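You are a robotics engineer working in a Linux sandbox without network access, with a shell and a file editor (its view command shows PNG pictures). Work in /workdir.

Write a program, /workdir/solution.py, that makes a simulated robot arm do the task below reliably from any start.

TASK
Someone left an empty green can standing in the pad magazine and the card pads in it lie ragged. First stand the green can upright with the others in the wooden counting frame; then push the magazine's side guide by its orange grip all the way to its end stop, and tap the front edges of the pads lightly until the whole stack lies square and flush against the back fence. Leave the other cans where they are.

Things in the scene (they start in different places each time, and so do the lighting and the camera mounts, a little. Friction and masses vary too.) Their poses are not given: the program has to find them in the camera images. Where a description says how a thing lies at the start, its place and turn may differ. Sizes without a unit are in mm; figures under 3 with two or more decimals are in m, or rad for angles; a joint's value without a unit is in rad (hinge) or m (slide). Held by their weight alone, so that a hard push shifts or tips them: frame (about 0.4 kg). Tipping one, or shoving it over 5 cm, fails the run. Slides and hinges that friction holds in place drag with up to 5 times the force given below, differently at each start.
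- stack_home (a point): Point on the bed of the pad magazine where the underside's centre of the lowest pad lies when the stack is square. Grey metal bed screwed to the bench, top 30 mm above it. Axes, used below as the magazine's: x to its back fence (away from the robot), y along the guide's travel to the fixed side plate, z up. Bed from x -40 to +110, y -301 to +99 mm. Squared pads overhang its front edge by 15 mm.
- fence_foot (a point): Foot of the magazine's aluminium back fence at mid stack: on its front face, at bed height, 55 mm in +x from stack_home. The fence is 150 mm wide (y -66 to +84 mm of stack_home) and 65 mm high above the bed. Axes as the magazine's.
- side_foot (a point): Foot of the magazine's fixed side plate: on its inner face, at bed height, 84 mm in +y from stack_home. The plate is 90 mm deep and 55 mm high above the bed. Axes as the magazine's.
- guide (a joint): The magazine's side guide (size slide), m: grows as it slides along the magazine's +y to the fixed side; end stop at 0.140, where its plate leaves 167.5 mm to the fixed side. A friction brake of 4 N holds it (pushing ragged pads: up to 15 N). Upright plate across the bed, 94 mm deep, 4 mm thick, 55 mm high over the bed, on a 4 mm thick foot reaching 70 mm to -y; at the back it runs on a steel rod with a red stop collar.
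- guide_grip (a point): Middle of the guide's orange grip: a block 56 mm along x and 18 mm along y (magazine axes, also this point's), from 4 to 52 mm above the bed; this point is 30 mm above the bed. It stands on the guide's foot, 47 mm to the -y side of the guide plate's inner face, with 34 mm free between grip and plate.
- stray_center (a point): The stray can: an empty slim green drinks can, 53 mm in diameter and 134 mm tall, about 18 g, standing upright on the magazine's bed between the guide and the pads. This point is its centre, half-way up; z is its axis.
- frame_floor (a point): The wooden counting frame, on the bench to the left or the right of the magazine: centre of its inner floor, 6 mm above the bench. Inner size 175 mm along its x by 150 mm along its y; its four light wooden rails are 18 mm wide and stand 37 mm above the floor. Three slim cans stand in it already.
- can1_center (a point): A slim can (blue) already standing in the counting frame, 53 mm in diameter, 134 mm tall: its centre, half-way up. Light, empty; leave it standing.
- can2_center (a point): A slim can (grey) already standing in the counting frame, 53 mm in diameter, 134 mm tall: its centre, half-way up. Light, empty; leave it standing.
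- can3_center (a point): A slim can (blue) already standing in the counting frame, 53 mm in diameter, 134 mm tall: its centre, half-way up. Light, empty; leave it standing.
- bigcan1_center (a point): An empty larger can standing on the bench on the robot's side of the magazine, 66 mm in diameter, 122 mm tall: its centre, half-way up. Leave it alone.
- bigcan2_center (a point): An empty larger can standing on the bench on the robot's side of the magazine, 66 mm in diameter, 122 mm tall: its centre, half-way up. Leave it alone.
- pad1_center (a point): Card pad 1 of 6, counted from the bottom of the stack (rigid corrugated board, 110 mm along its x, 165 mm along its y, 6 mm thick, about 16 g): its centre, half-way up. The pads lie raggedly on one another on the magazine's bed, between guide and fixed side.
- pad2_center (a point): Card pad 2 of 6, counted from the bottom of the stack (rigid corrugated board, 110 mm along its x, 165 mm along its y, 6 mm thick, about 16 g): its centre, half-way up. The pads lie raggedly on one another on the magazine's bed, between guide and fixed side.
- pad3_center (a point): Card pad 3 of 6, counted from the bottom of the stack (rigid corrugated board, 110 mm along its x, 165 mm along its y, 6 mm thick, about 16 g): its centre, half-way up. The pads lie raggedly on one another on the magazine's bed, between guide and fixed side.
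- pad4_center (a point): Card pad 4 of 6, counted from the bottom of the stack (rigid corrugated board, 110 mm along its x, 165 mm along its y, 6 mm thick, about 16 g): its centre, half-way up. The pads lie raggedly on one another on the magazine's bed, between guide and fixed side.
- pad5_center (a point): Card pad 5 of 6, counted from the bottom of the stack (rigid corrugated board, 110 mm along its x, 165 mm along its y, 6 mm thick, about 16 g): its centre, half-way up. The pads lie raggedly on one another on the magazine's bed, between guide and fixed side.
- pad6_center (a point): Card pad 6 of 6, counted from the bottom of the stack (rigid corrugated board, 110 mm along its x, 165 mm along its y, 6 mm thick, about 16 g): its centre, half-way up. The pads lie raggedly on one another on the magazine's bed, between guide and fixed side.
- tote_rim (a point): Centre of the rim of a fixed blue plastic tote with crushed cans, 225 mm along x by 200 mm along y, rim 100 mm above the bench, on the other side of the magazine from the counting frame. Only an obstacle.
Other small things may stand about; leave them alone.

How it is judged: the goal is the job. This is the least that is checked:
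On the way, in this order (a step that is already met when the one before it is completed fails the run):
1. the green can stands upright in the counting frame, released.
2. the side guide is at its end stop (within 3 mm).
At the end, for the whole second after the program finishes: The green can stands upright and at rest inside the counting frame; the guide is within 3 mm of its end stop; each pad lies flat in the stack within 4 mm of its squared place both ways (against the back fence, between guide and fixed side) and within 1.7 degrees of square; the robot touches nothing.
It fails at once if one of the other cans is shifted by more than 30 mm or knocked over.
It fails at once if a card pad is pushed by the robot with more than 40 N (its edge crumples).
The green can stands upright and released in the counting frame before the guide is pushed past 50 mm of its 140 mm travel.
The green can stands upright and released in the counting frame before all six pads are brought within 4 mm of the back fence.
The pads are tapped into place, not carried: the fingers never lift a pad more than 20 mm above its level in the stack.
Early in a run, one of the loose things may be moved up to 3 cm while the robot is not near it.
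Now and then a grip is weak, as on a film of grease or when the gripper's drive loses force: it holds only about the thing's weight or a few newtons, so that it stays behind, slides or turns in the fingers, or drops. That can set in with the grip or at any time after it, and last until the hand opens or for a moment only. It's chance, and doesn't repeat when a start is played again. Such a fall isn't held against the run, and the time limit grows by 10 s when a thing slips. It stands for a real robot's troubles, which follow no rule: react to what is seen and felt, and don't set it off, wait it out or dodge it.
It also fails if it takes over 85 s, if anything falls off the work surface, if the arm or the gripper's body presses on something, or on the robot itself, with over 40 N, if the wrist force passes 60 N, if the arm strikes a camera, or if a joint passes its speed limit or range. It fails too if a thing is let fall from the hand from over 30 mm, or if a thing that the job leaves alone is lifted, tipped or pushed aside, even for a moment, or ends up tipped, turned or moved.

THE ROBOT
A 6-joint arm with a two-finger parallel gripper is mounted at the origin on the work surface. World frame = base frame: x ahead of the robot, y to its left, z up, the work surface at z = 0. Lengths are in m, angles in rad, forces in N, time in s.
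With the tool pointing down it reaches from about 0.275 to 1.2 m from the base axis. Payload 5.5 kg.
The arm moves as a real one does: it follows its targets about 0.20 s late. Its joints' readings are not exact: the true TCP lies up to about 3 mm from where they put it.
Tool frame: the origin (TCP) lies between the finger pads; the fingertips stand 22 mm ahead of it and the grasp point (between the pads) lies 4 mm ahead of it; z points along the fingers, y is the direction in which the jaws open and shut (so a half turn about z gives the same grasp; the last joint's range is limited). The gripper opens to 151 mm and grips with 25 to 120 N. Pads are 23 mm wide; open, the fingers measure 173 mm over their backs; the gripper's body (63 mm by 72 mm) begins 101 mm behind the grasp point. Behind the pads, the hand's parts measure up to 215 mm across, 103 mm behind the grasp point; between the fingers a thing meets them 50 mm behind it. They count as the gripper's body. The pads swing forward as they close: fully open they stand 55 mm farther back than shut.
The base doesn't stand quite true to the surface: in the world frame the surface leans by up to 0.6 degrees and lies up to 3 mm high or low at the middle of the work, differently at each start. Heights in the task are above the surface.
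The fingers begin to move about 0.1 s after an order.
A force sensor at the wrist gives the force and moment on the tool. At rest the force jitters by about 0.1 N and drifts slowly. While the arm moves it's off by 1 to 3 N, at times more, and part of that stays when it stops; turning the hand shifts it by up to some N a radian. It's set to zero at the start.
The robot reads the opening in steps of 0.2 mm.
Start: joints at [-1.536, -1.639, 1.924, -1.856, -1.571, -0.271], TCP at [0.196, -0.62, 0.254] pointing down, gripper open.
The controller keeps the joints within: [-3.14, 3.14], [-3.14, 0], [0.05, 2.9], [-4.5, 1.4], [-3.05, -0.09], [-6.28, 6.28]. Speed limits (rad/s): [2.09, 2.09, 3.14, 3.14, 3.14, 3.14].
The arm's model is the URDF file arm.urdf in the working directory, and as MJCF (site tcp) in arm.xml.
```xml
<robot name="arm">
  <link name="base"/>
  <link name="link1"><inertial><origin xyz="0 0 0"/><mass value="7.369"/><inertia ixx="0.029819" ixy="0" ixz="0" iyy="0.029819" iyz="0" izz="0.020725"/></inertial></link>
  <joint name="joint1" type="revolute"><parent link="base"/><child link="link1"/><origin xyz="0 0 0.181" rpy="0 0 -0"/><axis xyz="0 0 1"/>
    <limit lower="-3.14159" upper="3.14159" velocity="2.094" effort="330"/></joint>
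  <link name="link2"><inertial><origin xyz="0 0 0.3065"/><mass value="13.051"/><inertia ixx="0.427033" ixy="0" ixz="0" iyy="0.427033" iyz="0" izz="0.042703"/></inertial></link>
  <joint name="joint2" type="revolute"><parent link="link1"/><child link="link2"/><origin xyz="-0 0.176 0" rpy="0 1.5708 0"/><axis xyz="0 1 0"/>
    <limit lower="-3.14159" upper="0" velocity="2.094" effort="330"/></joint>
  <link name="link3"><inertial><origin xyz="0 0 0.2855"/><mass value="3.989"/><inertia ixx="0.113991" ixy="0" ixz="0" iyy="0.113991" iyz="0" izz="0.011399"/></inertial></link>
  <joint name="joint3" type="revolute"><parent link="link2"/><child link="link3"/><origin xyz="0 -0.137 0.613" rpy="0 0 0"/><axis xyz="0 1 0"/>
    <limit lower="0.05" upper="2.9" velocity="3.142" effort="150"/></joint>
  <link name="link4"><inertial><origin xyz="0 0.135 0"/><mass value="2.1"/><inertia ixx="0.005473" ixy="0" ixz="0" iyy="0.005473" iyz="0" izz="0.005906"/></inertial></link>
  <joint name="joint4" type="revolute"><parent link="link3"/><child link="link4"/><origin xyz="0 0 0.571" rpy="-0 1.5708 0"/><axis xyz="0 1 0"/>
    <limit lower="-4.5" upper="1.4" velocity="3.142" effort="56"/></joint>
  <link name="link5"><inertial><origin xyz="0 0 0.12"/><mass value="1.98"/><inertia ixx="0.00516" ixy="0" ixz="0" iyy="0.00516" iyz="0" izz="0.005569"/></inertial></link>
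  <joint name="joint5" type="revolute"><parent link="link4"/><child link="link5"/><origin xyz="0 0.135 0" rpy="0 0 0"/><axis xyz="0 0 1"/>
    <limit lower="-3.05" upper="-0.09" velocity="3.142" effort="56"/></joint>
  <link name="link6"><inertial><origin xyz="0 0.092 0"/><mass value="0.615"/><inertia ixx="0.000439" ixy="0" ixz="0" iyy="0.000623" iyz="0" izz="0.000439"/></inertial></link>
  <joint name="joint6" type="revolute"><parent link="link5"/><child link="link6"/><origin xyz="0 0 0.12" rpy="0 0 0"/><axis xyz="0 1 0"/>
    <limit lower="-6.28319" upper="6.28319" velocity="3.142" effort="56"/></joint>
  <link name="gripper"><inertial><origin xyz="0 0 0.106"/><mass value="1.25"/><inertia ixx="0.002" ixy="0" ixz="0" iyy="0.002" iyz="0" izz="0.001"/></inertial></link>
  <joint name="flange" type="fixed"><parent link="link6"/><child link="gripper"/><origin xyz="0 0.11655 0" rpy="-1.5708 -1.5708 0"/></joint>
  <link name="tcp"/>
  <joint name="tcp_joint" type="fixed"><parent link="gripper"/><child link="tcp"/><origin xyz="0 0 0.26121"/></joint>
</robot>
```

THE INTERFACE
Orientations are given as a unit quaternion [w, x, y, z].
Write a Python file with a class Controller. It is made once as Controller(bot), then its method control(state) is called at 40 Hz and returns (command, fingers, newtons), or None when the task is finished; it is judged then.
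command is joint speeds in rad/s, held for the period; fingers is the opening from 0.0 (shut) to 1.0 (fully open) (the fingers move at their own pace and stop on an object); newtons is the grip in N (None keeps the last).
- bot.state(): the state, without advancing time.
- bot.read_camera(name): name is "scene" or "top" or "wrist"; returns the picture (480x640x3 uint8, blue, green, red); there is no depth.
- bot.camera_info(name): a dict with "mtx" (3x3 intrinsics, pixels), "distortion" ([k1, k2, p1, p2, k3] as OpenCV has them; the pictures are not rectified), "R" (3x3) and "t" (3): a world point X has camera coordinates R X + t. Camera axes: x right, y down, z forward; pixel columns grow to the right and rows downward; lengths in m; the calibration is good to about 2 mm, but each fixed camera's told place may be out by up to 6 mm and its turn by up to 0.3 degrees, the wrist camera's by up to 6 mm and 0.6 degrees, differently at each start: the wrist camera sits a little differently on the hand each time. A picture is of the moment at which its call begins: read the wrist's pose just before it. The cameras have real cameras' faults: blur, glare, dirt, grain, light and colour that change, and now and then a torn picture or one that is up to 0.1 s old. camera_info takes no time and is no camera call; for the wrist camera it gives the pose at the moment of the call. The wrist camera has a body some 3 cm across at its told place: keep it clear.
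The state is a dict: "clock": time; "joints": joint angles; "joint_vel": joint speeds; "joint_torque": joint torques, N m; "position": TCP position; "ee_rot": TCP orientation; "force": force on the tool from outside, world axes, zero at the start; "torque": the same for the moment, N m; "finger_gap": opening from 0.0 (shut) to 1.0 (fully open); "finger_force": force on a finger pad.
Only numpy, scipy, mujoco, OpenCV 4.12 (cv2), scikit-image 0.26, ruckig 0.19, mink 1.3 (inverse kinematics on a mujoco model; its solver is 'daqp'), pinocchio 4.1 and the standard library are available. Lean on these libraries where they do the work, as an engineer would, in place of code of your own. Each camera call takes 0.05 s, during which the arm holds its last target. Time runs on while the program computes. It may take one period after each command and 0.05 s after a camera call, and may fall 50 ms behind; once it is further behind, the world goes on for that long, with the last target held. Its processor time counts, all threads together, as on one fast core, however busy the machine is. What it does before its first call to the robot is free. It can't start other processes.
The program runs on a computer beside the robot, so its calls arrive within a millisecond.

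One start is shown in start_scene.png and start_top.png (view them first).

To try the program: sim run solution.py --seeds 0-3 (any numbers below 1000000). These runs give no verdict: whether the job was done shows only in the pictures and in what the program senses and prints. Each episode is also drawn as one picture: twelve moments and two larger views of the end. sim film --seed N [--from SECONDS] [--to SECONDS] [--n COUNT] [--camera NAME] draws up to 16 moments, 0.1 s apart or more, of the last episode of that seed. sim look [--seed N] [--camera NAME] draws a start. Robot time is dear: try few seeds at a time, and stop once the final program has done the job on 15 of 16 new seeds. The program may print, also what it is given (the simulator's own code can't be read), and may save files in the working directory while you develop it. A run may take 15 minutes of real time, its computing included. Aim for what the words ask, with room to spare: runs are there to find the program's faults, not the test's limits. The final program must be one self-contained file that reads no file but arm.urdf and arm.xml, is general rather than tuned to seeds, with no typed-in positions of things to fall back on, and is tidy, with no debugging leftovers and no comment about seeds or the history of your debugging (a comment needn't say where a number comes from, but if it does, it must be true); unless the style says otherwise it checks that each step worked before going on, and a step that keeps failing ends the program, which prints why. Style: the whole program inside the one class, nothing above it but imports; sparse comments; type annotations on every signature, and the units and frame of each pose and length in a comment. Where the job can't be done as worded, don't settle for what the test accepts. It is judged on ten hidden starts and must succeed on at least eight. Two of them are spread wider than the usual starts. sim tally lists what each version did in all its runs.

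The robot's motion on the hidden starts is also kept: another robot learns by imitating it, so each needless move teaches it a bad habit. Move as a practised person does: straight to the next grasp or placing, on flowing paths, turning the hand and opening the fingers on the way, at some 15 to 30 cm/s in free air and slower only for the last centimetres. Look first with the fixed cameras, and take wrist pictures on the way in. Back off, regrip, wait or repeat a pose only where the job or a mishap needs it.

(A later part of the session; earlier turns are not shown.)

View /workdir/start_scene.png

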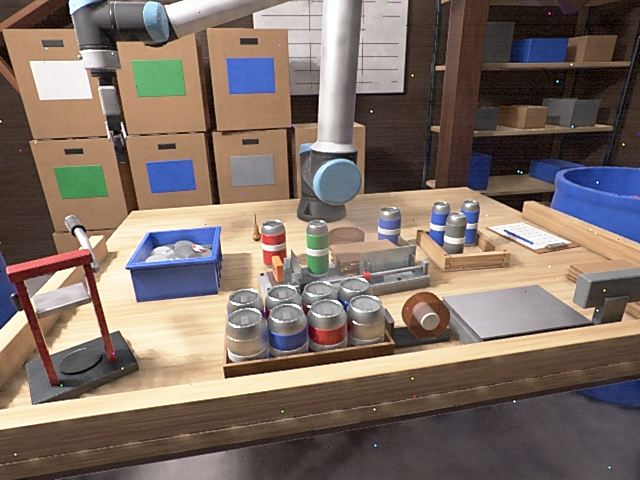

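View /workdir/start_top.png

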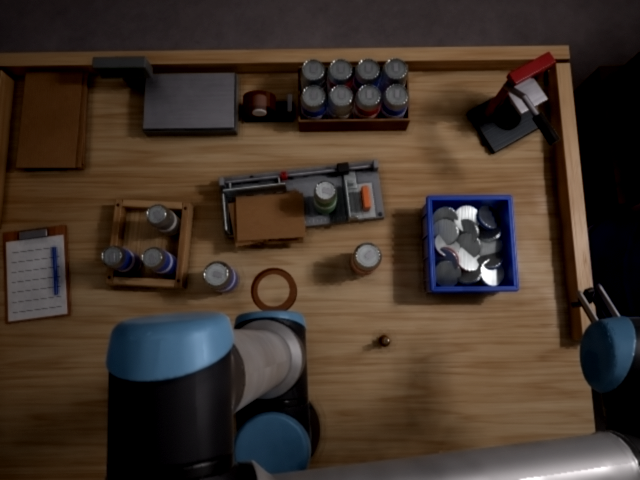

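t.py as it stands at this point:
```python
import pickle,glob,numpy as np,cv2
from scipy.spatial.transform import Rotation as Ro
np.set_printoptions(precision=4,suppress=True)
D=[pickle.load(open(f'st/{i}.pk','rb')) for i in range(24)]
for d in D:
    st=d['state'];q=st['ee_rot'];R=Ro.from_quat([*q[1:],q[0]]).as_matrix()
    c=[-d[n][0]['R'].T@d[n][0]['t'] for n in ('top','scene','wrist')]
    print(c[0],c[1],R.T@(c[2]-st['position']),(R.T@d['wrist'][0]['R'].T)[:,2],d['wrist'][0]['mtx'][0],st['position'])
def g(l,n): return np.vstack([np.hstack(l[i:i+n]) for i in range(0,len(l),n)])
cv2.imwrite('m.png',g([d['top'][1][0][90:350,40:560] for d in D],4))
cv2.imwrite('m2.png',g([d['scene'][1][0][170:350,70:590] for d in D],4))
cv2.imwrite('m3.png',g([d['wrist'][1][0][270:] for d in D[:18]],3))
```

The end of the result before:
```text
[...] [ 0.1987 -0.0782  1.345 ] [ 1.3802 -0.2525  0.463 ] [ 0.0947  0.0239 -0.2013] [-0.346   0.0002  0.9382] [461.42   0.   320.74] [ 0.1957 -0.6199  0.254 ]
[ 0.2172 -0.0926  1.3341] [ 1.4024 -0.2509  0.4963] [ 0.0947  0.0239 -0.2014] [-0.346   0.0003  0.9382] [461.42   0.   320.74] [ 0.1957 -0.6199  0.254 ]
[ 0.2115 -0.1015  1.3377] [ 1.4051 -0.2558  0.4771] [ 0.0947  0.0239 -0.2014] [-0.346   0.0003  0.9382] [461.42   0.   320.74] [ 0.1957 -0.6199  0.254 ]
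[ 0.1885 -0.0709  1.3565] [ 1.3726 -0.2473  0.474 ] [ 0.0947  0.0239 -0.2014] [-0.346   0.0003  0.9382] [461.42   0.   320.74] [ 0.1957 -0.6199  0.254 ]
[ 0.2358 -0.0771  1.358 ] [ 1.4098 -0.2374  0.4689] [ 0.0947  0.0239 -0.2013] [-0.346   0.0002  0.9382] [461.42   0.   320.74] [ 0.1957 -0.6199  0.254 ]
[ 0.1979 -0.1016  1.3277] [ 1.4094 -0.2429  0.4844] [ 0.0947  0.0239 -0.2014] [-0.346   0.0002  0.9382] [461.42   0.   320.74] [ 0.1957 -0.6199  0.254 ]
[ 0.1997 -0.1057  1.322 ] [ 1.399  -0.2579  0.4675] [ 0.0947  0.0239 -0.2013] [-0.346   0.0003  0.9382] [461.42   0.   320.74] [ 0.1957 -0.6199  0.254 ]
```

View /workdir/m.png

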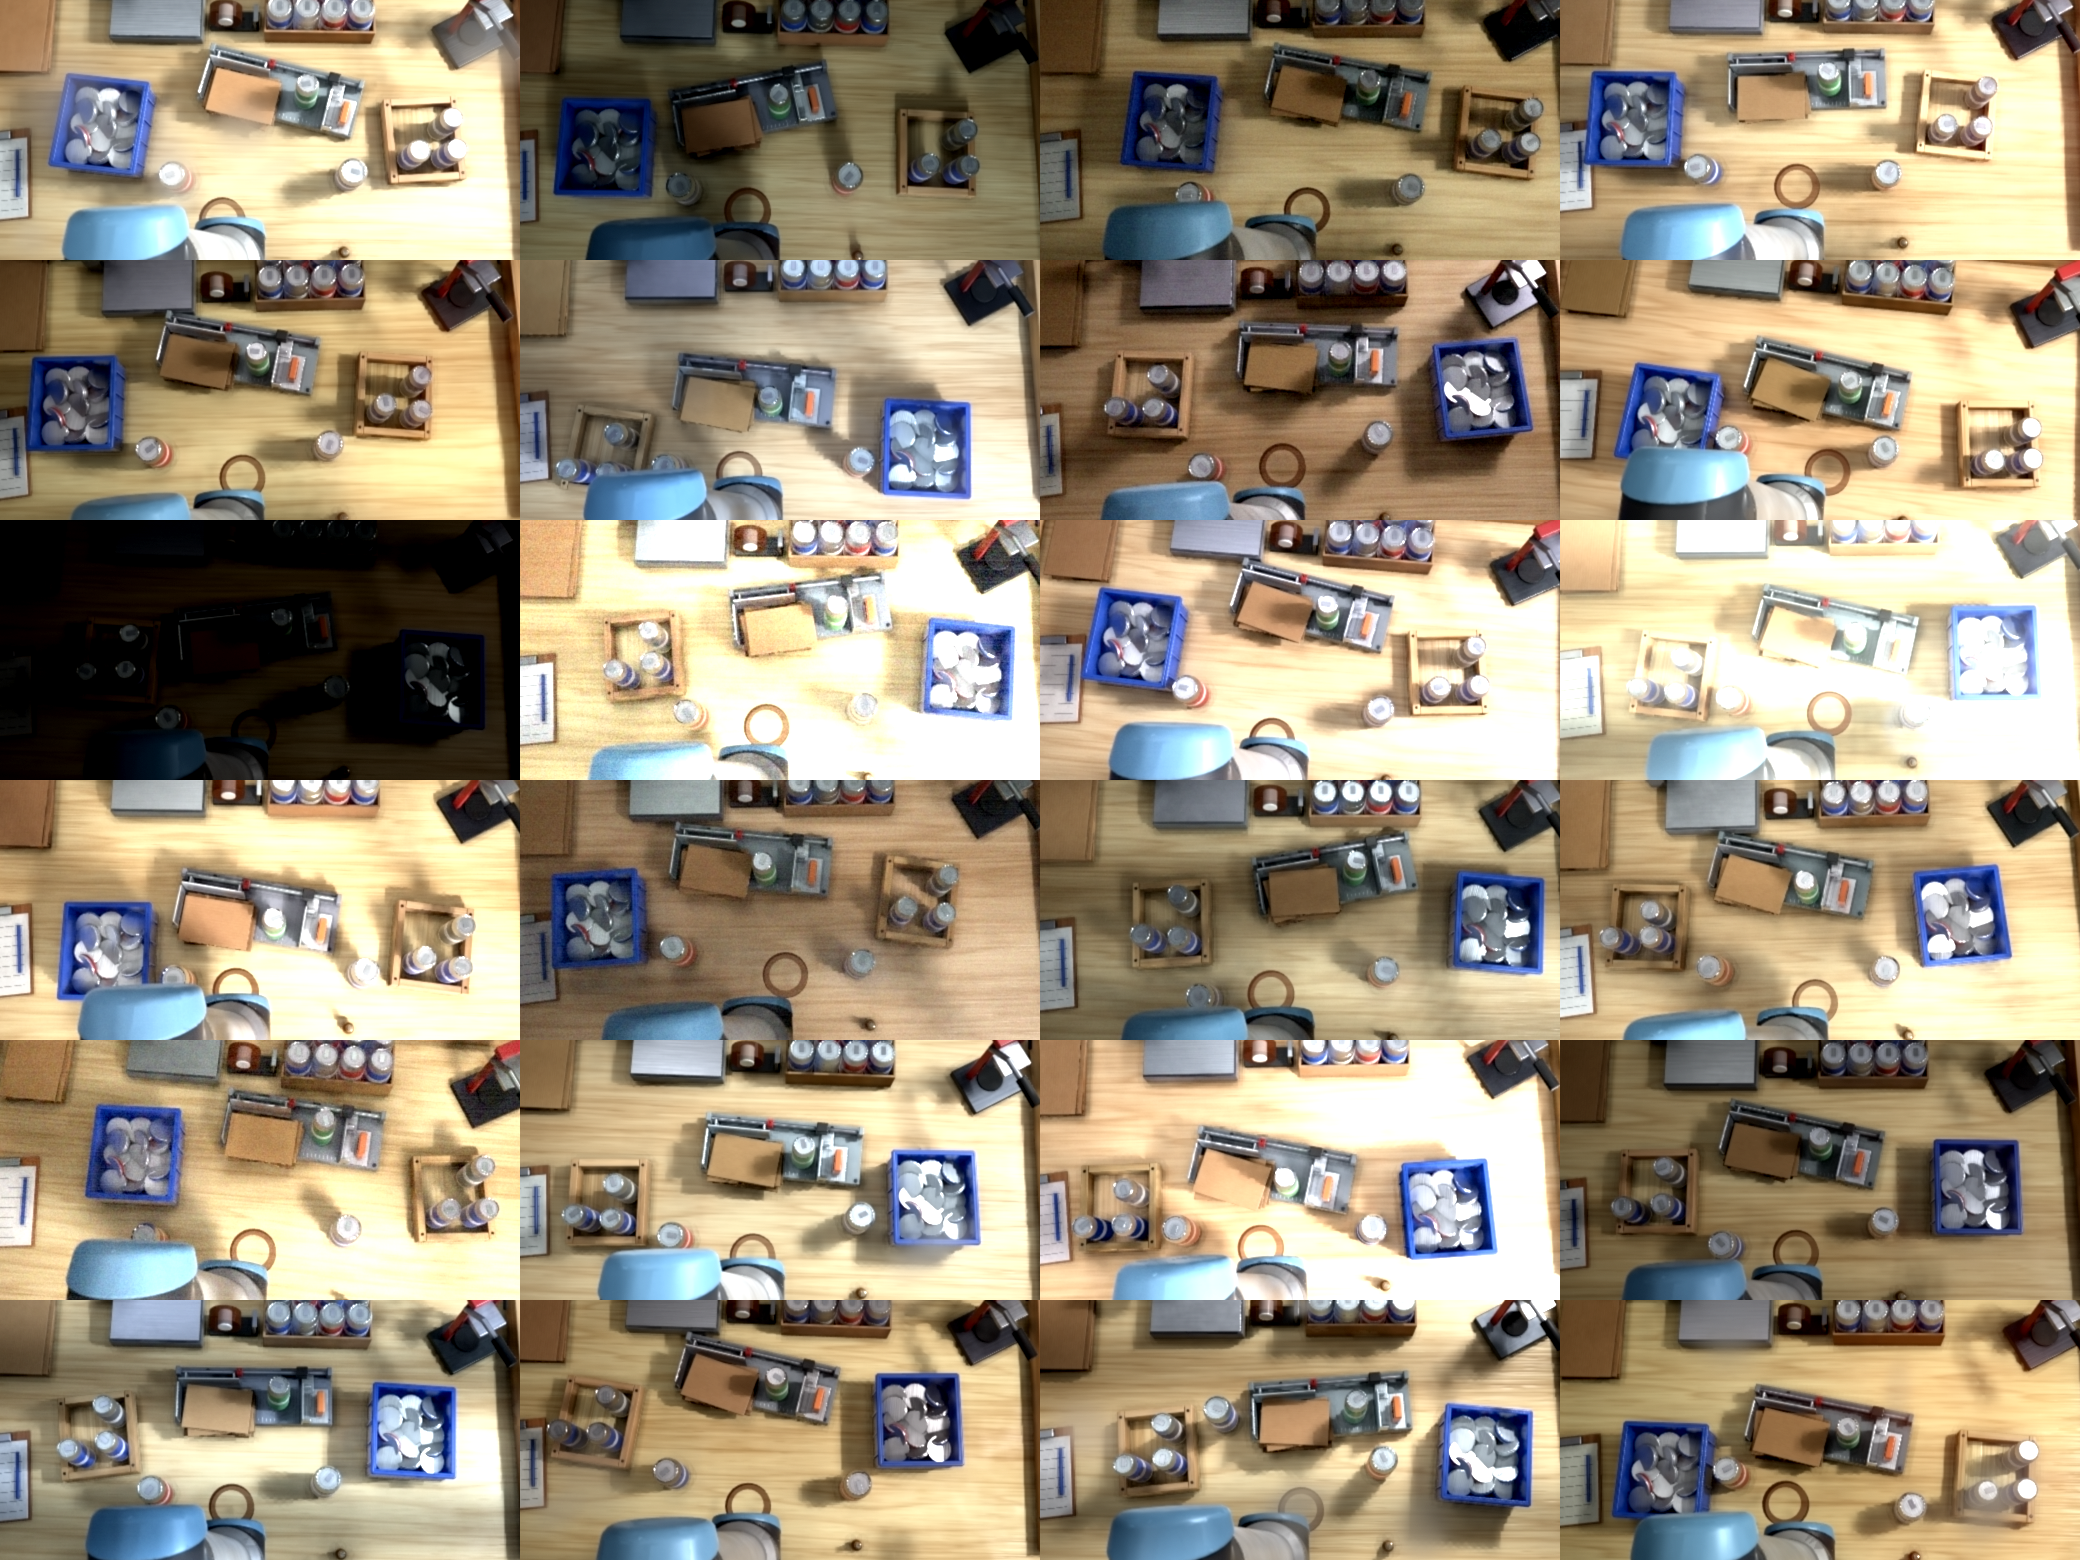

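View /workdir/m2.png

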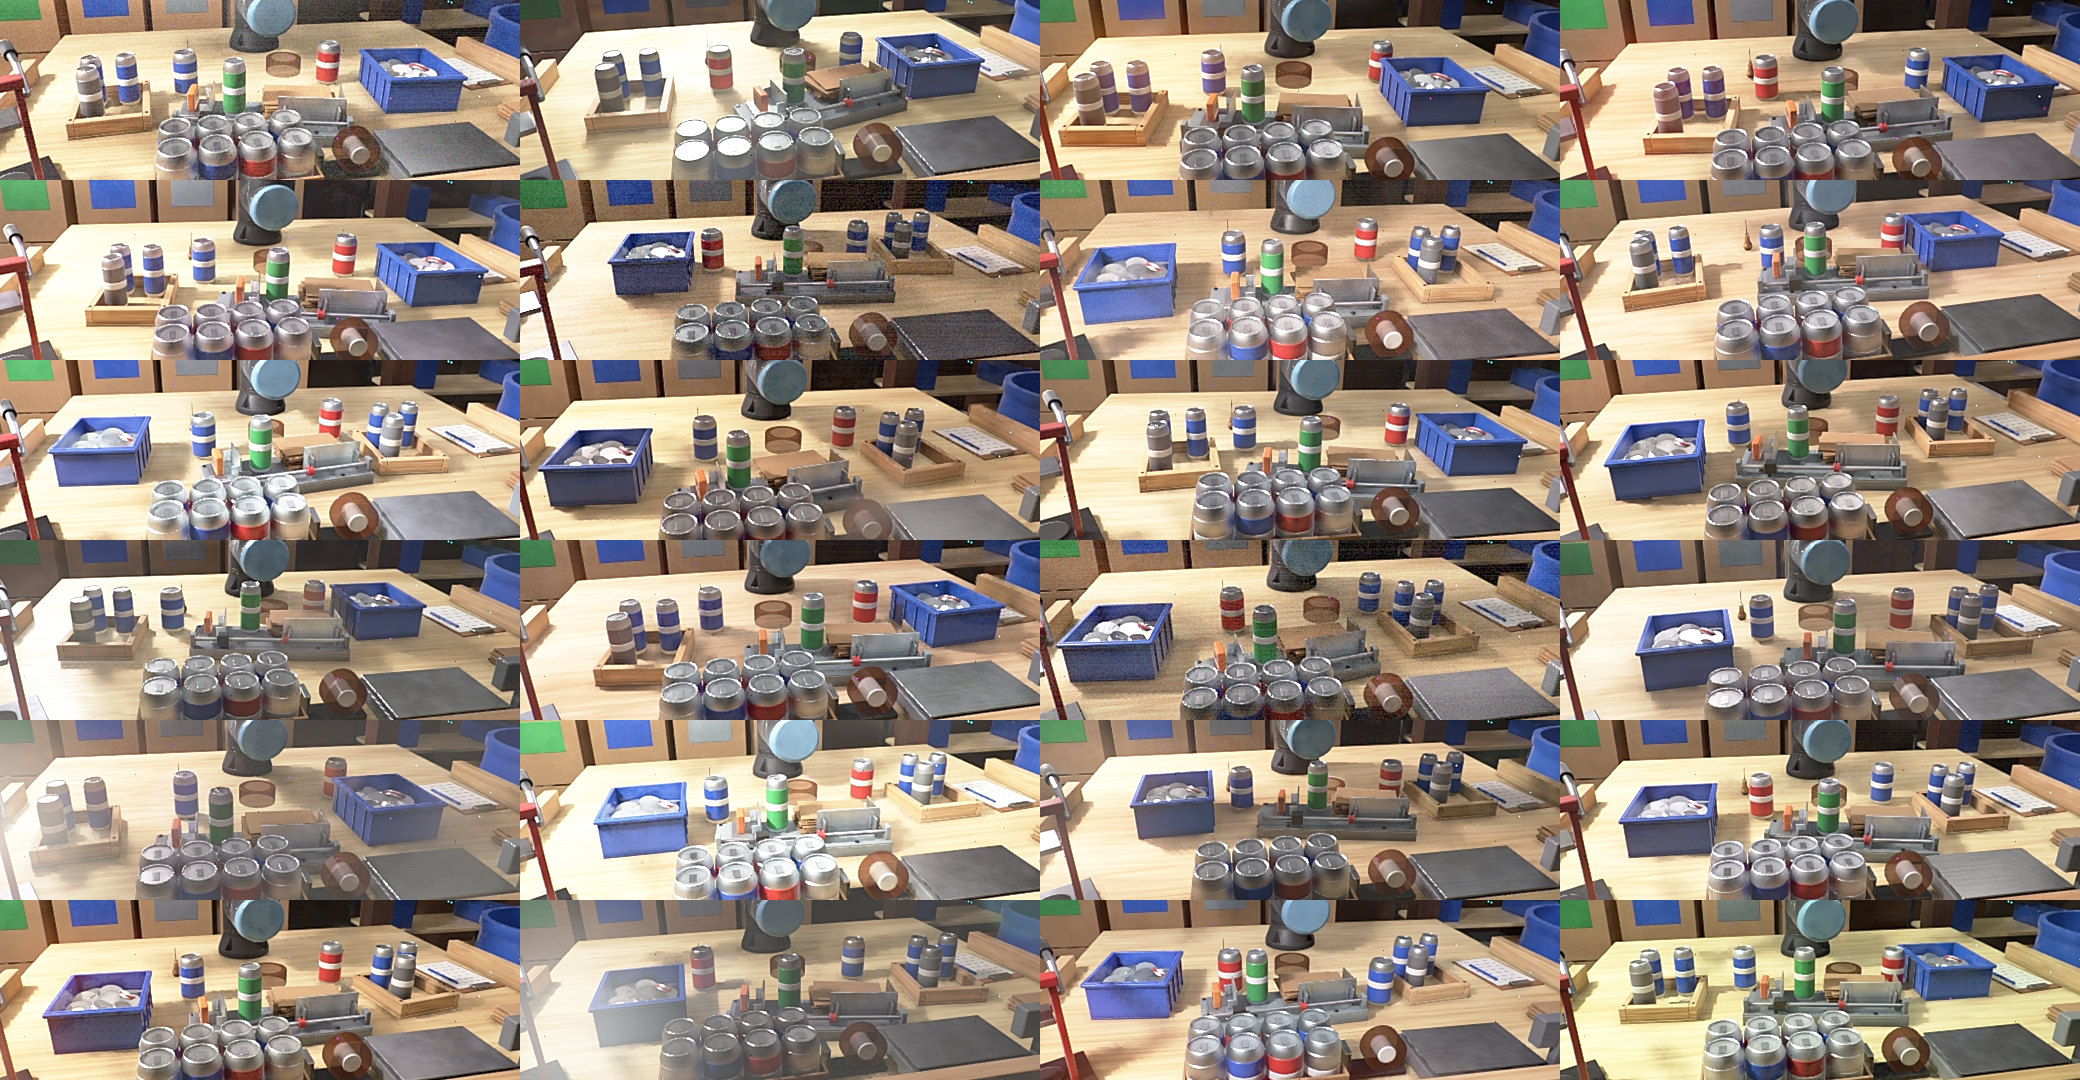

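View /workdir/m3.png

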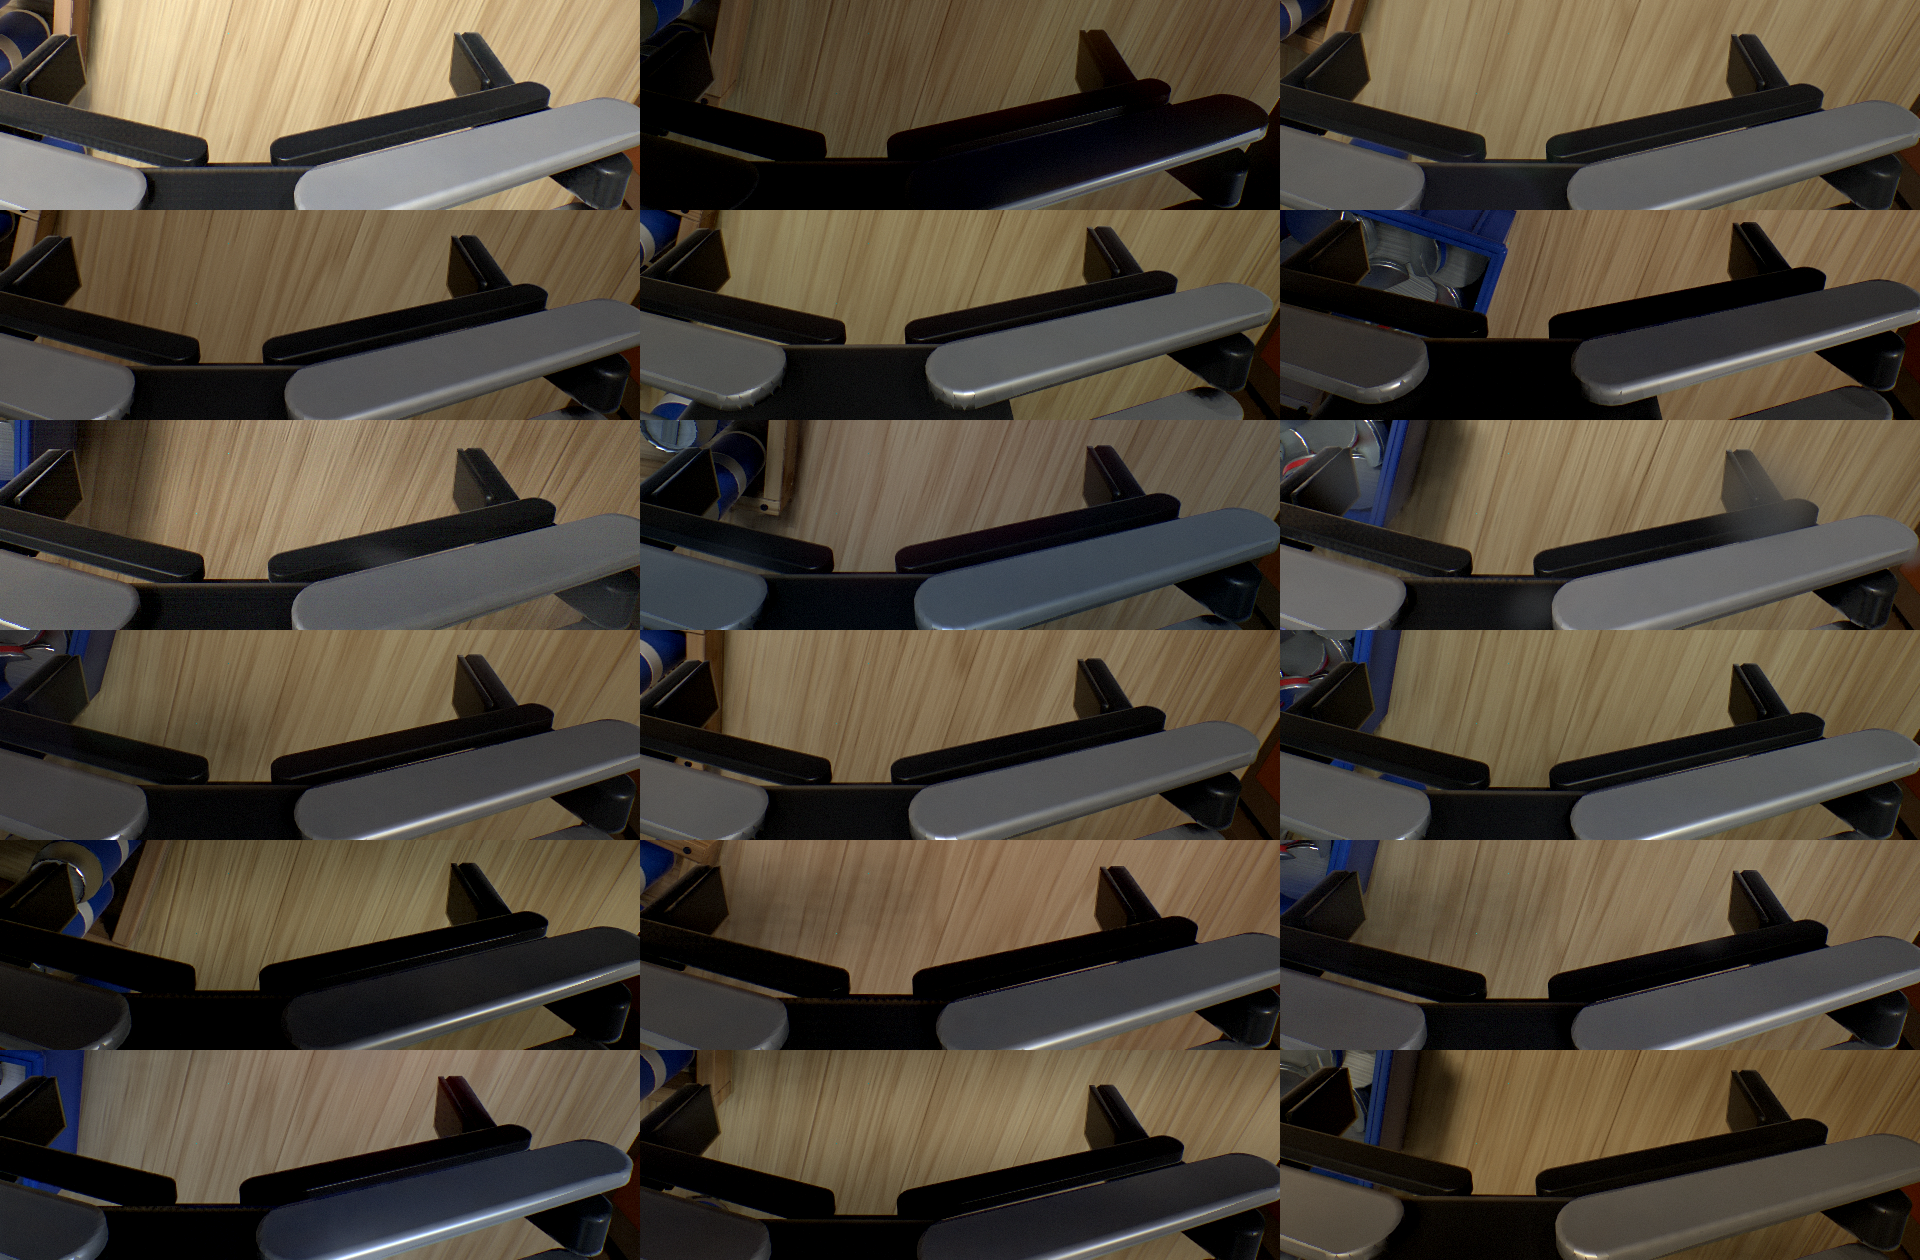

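```bash
cd /workdir; cat > t.py <<'E'
import pickle,glob,numpy as np,cv2
log,pics=pickle.load(open(sorted(glob.glob('d/p1*'))[-1],'rb'))
w=[p[2] for p in pics if p[0]=='wrist']
z=lambda im,s:cv2.resize(im,None,fx=s,fy=s,interpolation=cv2.INTER_CUBIC)
cv2.imwrite('m.png',np.vstack([z(w[4][20:290],3),z(w[2][80:350],3)]))
D=[pickle.load(open(f'st/{i}.pk','rb')) for i in (0,10,3)]
g=lambda im:(255*(im/255.)**.55).astype('u1')
cv2.imwrite('m2.png',np.vstack([np.hstack([z(g(d['wrist'][1][0][285:395,0:110]),6),z(g(d['wrist'][1][0][285:395,420:530]),6)]) for d in D[:2]]))
E
python t.py
```

View /workdir/m.png

View /workdir/m2.png

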